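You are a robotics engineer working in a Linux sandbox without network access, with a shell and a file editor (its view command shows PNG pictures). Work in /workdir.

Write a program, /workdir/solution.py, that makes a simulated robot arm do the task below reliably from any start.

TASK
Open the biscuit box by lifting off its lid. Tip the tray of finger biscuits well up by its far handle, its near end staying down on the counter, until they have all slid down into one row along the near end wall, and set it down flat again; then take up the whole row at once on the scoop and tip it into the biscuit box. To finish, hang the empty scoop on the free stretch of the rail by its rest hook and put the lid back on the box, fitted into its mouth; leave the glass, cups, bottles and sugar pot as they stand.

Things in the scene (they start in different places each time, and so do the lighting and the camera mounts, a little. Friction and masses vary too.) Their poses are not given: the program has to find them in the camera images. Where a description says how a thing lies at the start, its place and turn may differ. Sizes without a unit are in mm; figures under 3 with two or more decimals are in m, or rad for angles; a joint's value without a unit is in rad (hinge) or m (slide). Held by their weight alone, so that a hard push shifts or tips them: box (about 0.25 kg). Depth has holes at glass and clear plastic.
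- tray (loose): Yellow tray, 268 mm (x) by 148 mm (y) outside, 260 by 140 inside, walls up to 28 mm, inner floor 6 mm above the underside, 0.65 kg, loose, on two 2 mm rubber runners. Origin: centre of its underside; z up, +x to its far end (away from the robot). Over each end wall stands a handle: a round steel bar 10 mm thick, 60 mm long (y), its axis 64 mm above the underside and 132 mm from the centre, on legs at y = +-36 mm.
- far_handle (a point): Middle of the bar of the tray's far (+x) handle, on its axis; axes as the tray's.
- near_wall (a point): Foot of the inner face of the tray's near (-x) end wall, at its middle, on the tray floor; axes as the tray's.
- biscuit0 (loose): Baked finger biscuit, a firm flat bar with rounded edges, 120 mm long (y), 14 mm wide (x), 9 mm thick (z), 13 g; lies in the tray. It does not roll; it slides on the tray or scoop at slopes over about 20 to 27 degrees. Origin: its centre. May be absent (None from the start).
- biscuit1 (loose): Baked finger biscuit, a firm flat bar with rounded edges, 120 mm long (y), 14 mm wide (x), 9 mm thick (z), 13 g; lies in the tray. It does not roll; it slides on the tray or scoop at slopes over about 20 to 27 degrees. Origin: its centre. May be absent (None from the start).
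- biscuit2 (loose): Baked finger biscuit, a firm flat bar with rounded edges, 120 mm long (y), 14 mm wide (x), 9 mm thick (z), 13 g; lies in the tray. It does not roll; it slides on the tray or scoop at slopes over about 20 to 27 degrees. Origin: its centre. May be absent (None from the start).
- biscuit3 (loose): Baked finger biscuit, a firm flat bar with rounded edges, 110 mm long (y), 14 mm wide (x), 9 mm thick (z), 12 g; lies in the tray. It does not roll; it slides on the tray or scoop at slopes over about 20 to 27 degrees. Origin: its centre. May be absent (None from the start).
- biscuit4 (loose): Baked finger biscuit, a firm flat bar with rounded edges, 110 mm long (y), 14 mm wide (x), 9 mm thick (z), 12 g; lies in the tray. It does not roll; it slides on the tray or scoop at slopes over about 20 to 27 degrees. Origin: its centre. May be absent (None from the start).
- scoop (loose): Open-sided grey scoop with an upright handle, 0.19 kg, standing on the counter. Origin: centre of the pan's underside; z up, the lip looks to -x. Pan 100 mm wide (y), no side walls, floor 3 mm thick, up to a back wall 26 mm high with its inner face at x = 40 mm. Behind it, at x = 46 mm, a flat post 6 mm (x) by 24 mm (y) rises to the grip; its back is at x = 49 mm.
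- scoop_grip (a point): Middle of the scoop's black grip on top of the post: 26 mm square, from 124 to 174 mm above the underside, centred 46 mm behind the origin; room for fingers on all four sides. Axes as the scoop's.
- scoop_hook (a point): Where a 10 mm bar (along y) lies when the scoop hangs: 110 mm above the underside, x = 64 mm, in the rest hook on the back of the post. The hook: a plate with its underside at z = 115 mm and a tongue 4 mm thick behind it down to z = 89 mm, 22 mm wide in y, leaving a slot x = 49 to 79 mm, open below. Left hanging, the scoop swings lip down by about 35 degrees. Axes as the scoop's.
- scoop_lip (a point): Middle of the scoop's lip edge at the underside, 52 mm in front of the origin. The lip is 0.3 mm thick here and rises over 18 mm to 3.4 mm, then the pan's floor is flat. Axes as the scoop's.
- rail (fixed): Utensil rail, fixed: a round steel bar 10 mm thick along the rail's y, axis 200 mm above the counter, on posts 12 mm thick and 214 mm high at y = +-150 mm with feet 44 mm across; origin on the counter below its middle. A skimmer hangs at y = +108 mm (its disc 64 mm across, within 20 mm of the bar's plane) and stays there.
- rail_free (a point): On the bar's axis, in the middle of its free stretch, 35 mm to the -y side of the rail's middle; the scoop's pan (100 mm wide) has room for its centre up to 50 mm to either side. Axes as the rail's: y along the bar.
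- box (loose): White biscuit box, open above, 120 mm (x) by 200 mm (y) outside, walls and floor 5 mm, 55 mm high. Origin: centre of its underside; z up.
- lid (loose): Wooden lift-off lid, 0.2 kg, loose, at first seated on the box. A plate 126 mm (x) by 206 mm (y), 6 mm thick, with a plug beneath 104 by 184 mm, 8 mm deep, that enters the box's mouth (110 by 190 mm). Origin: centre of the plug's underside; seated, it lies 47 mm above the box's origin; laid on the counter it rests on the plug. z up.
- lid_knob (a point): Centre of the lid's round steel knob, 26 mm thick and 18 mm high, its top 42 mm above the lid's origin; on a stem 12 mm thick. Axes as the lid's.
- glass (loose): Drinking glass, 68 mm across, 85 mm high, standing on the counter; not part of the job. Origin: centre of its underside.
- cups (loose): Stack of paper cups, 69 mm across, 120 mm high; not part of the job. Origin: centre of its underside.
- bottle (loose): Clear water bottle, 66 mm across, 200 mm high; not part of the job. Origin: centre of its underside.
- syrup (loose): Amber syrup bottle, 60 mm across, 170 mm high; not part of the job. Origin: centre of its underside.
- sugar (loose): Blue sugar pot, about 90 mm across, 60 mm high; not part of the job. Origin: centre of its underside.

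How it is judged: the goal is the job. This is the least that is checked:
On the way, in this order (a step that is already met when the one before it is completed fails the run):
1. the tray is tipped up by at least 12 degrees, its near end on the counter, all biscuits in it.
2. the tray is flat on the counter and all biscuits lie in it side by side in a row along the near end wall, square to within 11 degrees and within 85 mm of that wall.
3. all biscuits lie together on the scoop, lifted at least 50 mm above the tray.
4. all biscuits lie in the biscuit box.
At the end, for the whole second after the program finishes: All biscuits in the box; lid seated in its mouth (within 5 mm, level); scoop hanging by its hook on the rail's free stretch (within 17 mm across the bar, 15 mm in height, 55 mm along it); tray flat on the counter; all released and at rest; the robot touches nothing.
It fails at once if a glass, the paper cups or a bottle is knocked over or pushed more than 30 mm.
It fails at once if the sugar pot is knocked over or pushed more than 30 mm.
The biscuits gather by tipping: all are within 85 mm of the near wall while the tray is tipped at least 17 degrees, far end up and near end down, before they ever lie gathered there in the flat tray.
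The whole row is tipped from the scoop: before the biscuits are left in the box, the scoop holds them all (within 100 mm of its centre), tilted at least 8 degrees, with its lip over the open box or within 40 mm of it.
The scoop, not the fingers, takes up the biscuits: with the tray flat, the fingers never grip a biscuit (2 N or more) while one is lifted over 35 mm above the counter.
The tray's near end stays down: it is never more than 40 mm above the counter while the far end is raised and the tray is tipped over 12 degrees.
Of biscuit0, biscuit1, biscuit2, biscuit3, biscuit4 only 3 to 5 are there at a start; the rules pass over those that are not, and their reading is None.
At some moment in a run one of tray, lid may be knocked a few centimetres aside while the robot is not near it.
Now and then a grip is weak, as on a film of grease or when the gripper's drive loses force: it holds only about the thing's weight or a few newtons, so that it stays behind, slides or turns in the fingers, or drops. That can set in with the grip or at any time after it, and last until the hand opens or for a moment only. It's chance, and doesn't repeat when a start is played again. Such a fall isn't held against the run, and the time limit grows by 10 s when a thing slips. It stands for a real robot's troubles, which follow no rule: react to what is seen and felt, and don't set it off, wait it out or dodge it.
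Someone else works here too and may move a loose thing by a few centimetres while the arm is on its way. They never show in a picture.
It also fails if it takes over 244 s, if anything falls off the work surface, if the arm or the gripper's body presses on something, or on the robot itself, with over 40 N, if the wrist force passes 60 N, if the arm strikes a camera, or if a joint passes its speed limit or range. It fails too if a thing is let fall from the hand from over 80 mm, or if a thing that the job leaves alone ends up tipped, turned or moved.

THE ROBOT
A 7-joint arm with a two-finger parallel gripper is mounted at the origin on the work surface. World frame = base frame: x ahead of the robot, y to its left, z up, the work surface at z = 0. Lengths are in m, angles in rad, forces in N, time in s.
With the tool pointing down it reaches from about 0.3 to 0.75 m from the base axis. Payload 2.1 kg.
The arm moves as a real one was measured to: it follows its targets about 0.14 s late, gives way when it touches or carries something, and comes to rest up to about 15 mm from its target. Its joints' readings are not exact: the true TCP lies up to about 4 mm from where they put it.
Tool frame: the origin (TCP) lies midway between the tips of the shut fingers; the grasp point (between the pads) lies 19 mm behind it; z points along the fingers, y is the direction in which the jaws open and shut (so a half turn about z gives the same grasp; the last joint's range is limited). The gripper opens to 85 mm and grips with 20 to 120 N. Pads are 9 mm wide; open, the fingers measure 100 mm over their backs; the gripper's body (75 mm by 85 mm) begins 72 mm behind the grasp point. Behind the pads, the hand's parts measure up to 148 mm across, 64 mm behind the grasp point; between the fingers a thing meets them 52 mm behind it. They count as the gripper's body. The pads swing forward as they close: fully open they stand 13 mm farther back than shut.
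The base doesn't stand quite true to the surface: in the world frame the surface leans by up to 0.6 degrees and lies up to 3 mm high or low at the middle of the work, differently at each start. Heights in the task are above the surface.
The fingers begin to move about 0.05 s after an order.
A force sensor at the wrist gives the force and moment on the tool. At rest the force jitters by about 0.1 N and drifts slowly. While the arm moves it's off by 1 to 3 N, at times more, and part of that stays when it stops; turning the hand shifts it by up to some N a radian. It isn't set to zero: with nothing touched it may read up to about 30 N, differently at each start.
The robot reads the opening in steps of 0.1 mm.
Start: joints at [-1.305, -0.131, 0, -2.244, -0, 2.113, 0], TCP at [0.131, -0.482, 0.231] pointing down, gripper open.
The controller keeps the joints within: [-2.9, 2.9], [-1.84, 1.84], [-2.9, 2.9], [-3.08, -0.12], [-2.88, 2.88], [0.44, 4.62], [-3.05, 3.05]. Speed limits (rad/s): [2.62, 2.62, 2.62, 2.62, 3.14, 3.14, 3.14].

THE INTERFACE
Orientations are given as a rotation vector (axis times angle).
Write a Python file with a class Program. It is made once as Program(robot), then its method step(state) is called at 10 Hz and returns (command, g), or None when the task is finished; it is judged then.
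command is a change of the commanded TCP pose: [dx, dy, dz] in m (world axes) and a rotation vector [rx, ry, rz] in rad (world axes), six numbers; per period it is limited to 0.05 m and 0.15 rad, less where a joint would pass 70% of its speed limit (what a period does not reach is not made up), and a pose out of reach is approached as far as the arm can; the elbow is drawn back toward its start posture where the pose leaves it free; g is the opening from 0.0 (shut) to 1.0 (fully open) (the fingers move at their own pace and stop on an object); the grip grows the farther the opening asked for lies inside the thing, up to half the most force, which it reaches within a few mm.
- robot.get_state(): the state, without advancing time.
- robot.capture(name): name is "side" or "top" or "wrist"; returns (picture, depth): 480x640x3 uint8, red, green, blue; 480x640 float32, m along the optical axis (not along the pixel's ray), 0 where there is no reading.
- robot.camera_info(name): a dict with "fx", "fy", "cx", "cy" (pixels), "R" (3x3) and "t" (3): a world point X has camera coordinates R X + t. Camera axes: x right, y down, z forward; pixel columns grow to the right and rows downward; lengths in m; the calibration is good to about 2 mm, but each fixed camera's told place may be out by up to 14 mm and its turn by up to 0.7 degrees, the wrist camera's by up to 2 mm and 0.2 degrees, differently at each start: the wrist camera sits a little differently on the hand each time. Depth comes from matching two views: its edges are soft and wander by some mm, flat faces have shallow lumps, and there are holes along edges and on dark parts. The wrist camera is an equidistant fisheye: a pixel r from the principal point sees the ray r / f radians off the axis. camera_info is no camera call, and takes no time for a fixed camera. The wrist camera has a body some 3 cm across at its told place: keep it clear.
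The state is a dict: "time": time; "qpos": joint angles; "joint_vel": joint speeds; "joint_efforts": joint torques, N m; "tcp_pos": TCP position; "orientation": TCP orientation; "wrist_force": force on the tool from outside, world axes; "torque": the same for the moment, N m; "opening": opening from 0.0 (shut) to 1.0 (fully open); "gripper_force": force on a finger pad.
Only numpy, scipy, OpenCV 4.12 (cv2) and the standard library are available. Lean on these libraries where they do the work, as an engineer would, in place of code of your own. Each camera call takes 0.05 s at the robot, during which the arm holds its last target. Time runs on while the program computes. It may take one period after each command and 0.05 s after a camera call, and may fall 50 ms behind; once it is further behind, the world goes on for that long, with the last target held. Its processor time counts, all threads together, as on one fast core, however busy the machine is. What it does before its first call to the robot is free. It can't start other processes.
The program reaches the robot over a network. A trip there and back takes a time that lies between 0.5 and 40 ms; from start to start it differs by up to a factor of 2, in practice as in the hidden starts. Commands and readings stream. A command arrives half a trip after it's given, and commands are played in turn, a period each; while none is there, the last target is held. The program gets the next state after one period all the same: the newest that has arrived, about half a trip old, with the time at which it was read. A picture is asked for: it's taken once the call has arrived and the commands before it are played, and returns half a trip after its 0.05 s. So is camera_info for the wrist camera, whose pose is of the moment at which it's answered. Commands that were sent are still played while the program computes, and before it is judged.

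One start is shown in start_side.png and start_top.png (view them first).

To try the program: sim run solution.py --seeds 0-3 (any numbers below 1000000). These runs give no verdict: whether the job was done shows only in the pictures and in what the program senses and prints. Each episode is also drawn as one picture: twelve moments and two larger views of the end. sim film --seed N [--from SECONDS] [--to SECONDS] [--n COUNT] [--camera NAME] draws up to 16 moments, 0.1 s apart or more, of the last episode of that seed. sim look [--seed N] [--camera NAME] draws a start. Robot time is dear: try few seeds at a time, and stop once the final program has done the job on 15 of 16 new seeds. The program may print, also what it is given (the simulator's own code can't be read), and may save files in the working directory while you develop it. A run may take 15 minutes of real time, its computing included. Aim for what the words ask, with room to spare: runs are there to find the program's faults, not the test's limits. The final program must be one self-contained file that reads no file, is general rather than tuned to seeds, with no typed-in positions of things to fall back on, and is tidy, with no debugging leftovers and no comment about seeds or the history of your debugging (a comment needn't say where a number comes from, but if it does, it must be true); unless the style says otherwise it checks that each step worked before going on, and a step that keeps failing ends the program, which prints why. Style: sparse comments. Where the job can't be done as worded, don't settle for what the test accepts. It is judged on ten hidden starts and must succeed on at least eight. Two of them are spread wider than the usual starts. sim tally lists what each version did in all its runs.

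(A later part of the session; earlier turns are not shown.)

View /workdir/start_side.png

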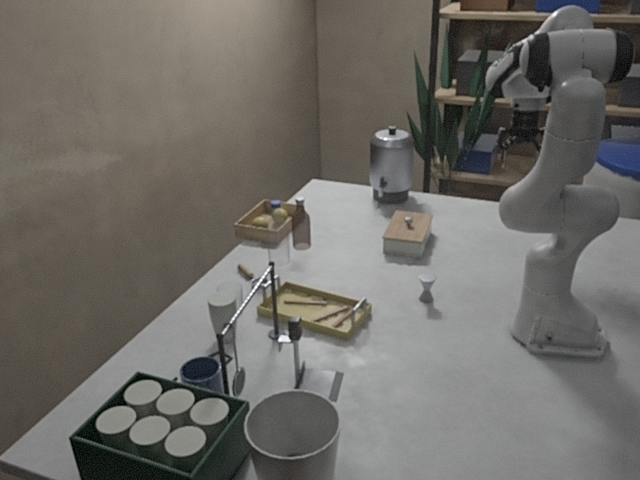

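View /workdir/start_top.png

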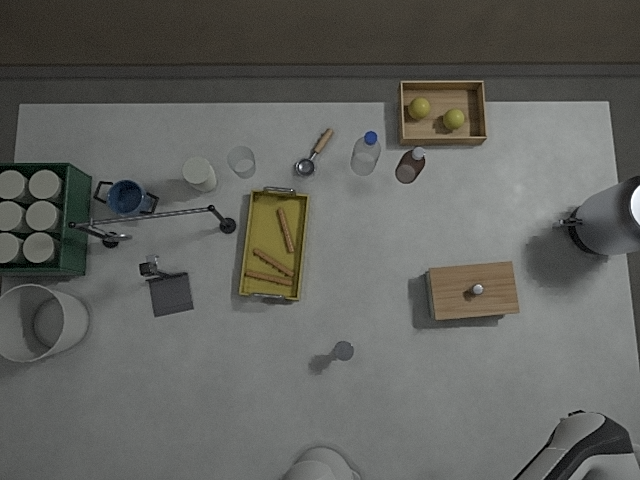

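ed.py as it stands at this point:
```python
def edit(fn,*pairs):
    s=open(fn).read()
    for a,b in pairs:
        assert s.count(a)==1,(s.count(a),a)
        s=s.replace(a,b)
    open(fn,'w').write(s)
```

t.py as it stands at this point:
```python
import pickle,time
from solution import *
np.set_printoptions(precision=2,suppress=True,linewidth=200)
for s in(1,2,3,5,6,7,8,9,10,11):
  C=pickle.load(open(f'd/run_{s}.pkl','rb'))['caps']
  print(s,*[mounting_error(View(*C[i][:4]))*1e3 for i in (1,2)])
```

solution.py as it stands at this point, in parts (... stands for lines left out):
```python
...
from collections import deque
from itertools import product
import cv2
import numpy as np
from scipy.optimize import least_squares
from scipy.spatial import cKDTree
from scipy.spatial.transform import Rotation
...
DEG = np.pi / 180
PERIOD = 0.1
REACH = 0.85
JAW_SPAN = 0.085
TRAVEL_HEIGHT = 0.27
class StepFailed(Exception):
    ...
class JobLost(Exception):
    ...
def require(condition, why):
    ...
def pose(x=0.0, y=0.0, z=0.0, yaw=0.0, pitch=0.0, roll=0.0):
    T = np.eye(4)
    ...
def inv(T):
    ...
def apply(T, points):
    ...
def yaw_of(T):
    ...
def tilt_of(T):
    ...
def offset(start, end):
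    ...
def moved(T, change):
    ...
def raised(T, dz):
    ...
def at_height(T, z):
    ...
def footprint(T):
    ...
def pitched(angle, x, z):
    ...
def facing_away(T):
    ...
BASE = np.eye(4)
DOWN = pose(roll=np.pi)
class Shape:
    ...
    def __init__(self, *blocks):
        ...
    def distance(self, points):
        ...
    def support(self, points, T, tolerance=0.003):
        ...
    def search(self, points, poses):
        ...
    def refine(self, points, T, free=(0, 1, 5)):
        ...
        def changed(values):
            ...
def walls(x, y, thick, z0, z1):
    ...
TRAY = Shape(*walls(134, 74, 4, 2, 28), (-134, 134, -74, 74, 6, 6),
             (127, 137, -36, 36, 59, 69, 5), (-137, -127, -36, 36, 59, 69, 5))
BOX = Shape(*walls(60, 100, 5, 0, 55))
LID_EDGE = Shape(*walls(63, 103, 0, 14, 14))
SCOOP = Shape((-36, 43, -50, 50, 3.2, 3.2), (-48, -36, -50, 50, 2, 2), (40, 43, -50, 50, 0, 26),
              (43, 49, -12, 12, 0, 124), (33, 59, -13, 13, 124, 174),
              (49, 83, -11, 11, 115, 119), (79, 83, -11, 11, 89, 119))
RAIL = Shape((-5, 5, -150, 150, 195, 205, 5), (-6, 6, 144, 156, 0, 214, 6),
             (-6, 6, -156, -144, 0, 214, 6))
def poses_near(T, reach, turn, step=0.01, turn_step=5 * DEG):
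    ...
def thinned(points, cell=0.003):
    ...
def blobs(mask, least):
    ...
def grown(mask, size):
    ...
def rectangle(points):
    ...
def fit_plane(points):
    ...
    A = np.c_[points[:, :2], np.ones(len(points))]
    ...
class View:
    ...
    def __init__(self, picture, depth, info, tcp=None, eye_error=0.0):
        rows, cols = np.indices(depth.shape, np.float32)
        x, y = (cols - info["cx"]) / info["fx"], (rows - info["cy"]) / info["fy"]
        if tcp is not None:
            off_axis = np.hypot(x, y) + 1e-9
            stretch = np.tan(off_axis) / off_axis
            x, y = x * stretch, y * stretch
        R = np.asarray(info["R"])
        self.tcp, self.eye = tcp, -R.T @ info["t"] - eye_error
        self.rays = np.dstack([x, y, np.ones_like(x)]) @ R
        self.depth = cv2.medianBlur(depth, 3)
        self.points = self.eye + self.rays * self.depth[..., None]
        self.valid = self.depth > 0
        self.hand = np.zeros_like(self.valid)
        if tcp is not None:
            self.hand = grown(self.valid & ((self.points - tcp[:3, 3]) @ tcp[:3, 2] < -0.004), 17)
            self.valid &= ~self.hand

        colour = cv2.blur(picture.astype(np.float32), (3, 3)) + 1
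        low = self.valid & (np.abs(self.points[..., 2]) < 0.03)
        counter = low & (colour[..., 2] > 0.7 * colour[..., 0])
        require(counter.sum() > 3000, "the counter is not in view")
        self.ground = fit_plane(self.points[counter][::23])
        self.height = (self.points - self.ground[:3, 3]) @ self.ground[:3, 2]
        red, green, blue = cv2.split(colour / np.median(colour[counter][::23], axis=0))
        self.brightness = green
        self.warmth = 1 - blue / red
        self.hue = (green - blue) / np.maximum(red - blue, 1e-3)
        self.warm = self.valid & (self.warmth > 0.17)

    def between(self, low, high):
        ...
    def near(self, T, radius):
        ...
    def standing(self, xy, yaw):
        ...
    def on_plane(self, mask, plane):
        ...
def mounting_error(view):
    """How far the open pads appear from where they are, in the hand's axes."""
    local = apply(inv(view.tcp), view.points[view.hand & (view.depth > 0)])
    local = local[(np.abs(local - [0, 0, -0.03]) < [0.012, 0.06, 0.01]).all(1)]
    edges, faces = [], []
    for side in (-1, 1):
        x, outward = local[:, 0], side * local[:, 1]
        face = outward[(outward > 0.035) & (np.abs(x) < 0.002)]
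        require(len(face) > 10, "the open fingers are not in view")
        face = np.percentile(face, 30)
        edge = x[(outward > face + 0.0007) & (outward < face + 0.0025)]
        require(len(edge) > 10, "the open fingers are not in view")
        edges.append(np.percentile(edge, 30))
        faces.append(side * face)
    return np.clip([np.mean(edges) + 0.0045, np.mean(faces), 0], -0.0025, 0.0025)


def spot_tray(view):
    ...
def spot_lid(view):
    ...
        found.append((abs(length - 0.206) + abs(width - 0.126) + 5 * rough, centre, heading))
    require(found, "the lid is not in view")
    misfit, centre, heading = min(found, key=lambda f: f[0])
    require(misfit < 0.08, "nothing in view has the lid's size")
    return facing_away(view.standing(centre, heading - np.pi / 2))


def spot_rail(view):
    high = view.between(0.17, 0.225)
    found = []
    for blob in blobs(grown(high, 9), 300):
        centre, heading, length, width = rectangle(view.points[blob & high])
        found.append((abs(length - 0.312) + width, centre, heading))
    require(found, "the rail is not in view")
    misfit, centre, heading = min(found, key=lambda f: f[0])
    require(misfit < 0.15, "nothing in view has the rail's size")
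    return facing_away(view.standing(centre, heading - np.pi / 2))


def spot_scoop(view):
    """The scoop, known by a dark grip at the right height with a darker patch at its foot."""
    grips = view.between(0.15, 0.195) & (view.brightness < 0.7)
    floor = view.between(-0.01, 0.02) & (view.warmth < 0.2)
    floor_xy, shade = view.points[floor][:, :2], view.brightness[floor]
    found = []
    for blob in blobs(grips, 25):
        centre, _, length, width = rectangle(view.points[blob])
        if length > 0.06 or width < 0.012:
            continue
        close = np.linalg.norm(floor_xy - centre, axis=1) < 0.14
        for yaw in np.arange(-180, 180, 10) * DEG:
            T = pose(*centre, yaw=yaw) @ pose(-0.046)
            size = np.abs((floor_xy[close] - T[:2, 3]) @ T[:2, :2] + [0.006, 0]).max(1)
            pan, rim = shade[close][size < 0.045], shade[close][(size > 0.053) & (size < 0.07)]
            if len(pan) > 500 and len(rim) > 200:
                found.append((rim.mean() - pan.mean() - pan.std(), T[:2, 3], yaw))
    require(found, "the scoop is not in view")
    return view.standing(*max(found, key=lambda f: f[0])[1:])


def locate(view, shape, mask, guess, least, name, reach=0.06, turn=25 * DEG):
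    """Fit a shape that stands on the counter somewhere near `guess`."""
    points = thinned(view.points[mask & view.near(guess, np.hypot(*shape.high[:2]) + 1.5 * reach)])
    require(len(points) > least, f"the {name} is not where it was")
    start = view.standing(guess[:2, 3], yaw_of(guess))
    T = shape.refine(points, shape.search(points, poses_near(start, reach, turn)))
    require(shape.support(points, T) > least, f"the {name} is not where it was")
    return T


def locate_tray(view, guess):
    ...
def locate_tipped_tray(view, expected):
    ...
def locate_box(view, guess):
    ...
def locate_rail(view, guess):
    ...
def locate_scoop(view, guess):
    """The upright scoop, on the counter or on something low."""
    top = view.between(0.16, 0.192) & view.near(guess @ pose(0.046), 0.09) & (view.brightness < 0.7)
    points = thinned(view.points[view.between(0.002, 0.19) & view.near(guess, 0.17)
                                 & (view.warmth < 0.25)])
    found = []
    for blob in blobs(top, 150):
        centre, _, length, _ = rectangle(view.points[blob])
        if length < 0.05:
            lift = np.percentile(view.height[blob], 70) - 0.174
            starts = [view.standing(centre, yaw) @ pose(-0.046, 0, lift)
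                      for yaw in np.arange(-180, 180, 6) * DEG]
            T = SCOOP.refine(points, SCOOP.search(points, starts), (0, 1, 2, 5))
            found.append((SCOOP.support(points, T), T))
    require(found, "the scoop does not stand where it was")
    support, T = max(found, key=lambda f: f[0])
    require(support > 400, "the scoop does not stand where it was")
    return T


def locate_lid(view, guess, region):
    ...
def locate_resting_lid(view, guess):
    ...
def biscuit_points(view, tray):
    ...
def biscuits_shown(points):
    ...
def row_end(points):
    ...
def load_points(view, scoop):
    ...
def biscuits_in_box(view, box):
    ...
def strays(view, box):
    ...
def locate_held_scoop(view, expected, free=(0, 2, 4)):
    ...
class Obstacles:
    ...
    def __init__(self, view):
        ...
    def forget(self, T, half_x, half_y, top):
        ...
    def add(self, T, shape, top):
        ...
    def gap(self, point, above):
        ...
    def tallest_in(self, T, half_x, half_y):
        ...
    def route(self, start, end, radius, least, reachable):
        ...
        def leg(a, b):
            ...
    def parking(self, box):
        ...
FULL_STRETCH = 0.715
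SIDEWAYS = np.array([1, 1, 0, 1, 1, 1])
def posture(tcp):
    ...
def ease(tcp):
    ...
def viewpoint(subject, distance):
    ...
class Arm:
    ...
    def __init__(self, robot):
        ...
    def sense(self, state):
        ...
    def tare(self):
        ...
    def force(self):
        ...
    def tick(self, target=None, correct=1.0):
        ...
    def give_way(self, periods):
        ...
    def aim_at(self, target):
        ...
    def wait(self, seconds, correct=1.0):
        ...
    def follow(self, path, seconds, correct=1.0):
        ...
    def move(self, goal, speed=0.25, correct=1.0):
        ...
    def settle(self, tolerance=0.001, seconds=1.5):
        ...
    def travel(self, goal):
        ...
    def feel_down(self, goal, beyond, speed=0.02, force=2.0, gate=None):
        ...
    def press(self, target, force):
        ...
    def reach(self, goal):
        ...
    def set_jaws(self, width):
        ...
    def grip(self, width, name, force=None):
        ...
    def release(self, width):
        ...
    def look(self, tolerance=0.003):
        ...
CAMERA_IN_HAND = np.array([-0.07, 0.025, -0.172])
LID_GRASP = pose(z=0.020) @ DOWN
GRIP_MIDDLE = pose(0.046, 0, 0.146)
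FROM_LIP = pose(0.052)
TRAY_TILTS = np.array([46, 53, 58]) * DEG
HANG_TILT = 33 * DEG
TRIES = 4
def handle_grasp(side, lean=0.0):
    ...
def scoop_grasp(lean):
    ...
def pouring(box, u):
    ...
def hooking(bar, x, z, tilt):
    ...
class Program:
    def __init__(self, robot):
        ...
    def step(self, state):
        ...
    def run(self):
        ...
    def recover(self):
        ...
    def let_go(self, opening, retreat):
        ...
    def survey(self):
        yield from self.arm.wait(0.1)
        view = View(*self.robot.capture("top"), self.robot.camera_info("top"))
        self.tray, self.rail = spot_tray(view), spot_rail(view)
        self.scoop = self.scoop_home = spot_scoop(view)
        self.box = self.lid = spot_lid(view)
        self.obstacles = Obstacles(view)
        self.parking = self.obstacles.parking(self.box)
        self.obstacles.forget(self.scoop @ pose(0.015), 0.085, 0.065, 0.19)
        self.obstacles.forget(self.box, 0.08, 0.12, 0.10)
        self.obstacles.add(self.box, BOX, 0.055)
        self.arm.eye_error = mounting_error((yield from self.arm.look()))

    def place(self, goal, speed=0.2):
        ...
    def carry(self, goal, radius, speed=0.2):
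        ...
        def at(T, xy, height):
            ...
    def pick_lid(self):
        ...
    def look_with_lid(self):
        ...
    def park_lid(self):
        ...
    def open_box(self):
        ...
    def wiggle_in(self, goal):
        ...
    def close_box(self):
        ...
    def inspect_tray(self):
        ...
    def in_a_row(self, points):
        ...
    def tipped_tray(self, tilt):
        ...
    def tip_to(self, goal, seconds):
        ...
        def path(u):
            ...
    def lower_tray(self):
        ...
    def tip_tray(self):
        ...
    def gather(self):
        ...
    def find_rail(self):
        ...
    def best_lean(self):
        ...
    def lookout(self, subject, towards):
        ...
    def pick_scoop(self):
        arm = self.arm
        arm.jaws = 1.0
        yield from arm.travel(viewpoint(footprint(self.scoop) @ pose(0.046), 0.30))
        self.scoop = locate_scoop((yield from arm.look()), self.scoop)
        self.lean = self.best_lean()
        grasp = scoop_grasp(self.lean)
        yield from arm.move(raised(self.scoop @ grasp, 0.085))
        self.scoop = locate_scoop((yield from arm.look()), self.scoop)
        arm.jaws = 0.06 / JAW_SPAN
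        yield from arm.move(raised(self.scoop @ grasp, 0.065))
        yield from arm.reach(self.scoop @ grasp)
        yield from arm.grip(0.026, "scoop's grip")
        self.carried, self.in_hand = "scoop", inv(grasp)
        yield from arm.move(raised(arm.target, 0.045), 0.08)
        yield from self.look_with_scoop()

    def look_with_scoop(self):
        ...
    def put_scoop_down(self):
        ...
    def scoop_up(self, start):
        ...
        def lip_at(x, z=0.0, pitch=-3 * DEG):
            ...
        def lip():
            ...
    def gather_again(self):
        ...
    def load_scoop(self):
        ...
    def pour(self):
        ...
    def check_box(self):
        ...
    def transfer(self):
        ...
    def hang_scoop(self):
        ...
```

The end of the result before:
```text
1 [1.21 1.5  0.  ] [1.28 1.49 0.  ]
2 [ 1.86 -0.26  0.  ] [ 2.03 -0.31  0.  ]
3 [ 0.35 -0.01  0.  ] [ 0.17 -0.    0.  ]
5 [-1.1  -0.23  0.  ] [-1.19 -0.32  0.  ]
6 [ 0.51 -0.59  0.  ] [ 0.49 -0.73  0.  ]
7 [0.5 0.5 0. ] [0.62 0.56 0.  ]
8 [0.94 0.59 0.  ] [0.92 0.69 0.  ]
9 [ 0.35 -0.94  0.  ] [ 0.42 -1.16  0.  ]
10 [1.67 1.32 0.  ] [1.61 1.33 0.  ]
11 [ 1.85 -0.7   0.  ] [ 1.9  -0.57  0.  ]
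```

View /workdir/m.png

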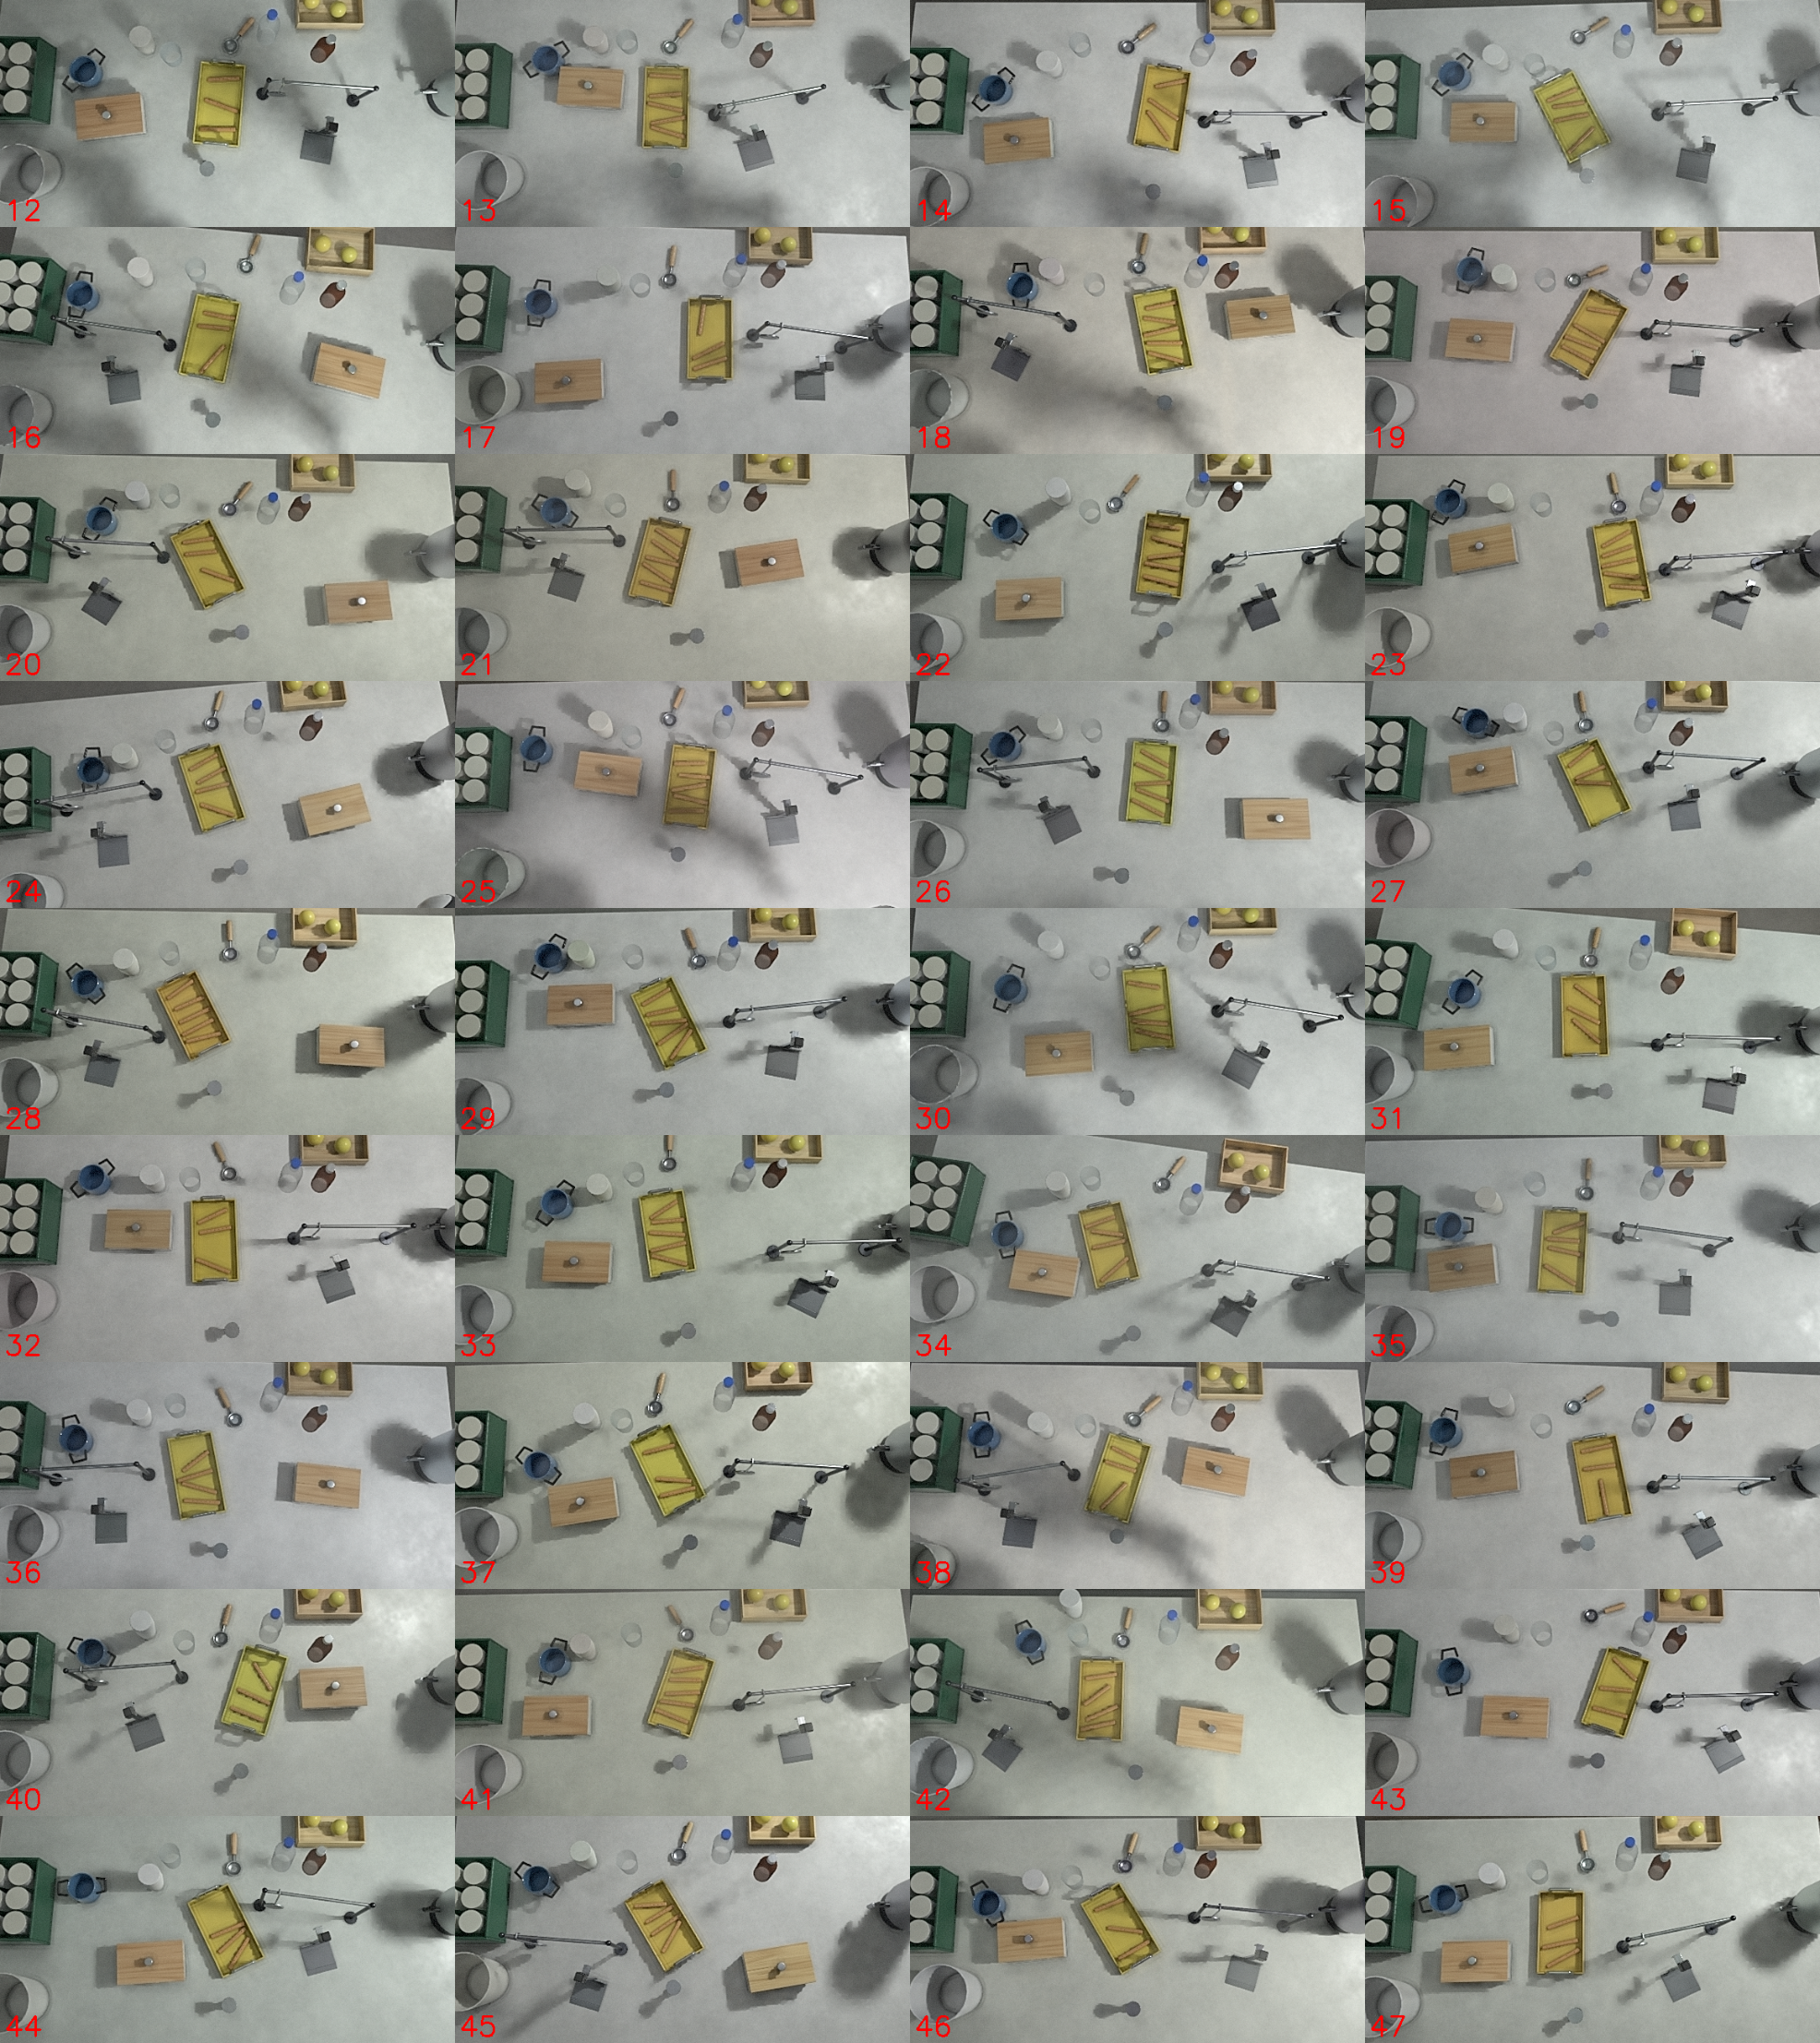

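```bash
cd /workdir; python3 - <<'E'
from ed import edit
s=open('p1.py').read(); a=s.index("def spot_rail"); b=s.index("def locate(")
s=s[:a]+'''def spot_rail(view):
    """The longest straight run of points at the bar's height."""
    high = view.points[view.between(0.185, 0.215) & view.near(BASE, REACH)]
    require(len(high) > 50, "the rail is not in view")
    points = thinned(np.c_[high[:, :2], np.full(len(high), 0.2)], 0.008)
    turns = [pose(yaw=yaw) for yaw in np.arange(-60, 61, 3) * DEG]
    middles = [pose(x, y) for x, y, _ in thinned(points, 0.014)]
    rail = RAIL.search(points, [middle @ turn for middle in middles for turn in turns])
    require(RAIL.support(points, rail, 0.006) > 20, "the rail is not in view")
    return view.standing(rail[:2, 3], yaw_of(rail))


def spot_scoop(view, rail):
    """The scoop, known by a small top at its grip's height that has bare counter round it.

    Which way it faces is left to the wrist camera.
    """
    along_rail = (np.abs(apply(inv(rail), view.points)[..., :2]) < [0.035, 0.19]).all(2)
    bare, found = view.between(-0.01, 0.015), []
    for blob in blobs(view.between(0.155, 0.195) & view.near(BASE, REACH) & ~along_rail, 40):
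        centre, _, length, width = rectangle(view.points[blob])
        if length < 0.06 and width > 0.012:
            found.append((bare[grown(blob, 41)].mean() - (view.depth[grown(blob, 21)] == 0).mean(), centre))
    require(found, "the scoop is not in view")
    return view.standing(max(found, key=lambda f: f[0])[1], 0) @ pose(-0.046)


'''+s[b:]
open('p1.py','w').write(s)
edit('p1.py',(" & (view.brightness < 0.7)",""),("        self.brightness = green\n",""),("+ 0.0045, np","+ 0.004, np"),
("view.near(guess, 0.17)\n                                 & (view.warmth < 0.25)])","view.near(guess, 0.2) & ~view.warm])"))
edit('p3.py',("self.scoop = self.scoop_home = spot_scoop(view)","self.scoop, self.scoop_home = spot_scoop(view, self.rail), None"),
("self.obstacles.forget(self.scoop @ pose(0.015), 0.085, 0.065, 0.19)","self.obstacles.forget(self.scoop @ pose(0.046), 0.055, 0.06, 0.19)"),
("        self.lean = self.best_lean()\n","        if self.scoop_home is None:\n            self.scoop_home = self.scoop\n        self.lean = self.best_lean()\n"))
E
cat p1.py p2.py p3.py > solution.py
cat > snap.py <<'E'
import pickle,time
class Program:
    def __init__(s,r):
        pickle.dump([(*r.capture(n),r.camera_info(n),r.get_state()) for n in('top','wrist')],open('d/snap_%d.pkl'%time.time_ns(),'wb'))
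    def step(s,st): return None
E
time sim run snap.py --seeds 12-47 | grep -c ran
cat > t.py <<'E'
import pickle,time,glob
from solution import *
np.set_printoptions(precision=1,suppress=True,linewidth=200)
I=[]
for s,f in enumerate(sorted(glob.glob('d/snap*')),12):
  top,w=pickle.load(open(f,'rb')); v=View(*top[:3]); ci=top[2]; im=np.ascontiguousarray(np.clip(top[0][...,::-1]*1.3,0,255).astype('u1'))
  def draw(T,P,c):
    X=apply(T,P)@ci['R'].T+ci['t']; cv2.polylines(im,[np.int32(X[:,:2]/X[:,2:]*ci['fx']+[ci['cx'],ci['cy']])],True,c,2)
  R=lambda x,y,z:[(x,y,z),(-x,y,z),(-x,-y,z),(x,-y,z)]
  try:
    t=time.time(); rail=spot_rail(v); sc=spot_scoop(v,rail); tr=spot_tray(v); lid=spot_lid(v); o=Obstacles(v); pk=o.parking(lid)
    draw(rail,R(0,.15,.2),(0,0,255)); draw(sc@pose(.046),R(.02,.02,.174),(255,0,255)); draw(tr,R(.134,.074,.02),(255,0,0)); draw(lid,R(.063,.103,.06),(0,255,0)); draw(pk,R(.063,.103,0),(255,255,0))
    print(s,round(time.time()-t,2),mounting_error(View(*w[:3],moved(BASE,np.r_[w[3]['tcp_pos'],w[3]['orientation']])))*1e3,end='|')
  except StepFailed as e: print(s,e)
  I.append(cv2.resize(im[140:450,30:610],None,fx=.8,fy=.8))
cv2.imwrite('m.png',np.vstack([np.hstack(I[i:i+4]) for i in range(0,36,4)]))
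E
python3 t.py
```

View /workdir/m.png

```text
36
12 0.23 [-0.8  0.3  0. ]|13 0.22 [ 0.9 -0.5  0. ]|14 0.22 [0.  1.8 0. ]|15 0.22 [ 0.2 -1.   0. ]|16 0.22 [-0.9  0.2  0. ]|17 0.21 [1.2 0.3 0. ]|18 0.22 [ 1.  -0.3  0. ]|19 0.2 [0.4 1.  0. ]|20 0.21 [-0.3 -0.1  0. ]|21 0.2 [ 0.4 -0.3  0. ]|22 0.22 [-0.5 -0.2  0. ]|23 0.21 [ 0.5 -0.5  0. ]|24 0.21 [-1.8  1.6  0. ]|25 0.22 [0.8 1.1 0. ]|26 0.2 [1.3 0.5 0. ]|27 0.22 [-0.  -1.1  0. ]|28 0.19 [-0.9  0.9  0. ]|29 0.21 [ 1.  -0.1  0. ]|30 0.2 [-1.  -1.4  0. ]|31 0.19 [0.7 0.  0. ]|32 0.21 [-0.3  0.3  0. ]|33 0.2 [-1.8 -0.   0. ]|34 0.2 [1.2 0.6 0. ]|35 0.19 [ 1.2 -0.5  0. ]|36 0.19 [-0.3 -0.8  0. ]|37 0.18 [0.4 0.5 0. ]|38 0.21 [-0.8 -1.   0. ]|39 0.2 [ 1.  -0.3  0. ]|40 0.2 [0.5 1.4 0. ]|41 0.19 [-1.1  0.1  0. ]|42 0.19 [0.  0.9 0. ]|43 0.19 [-1.3  0.1  0. ]|44 0.2 [0.1 1.5 0. ]|45 0.2 [1.3 0.1 0. ]|46 0.19 [-1.2  0.   0. ]|47 0.2 [-0.7  0.2  0. ]|

real	0m47.139s
user	0m0.043s
sys	0m0.004s
```

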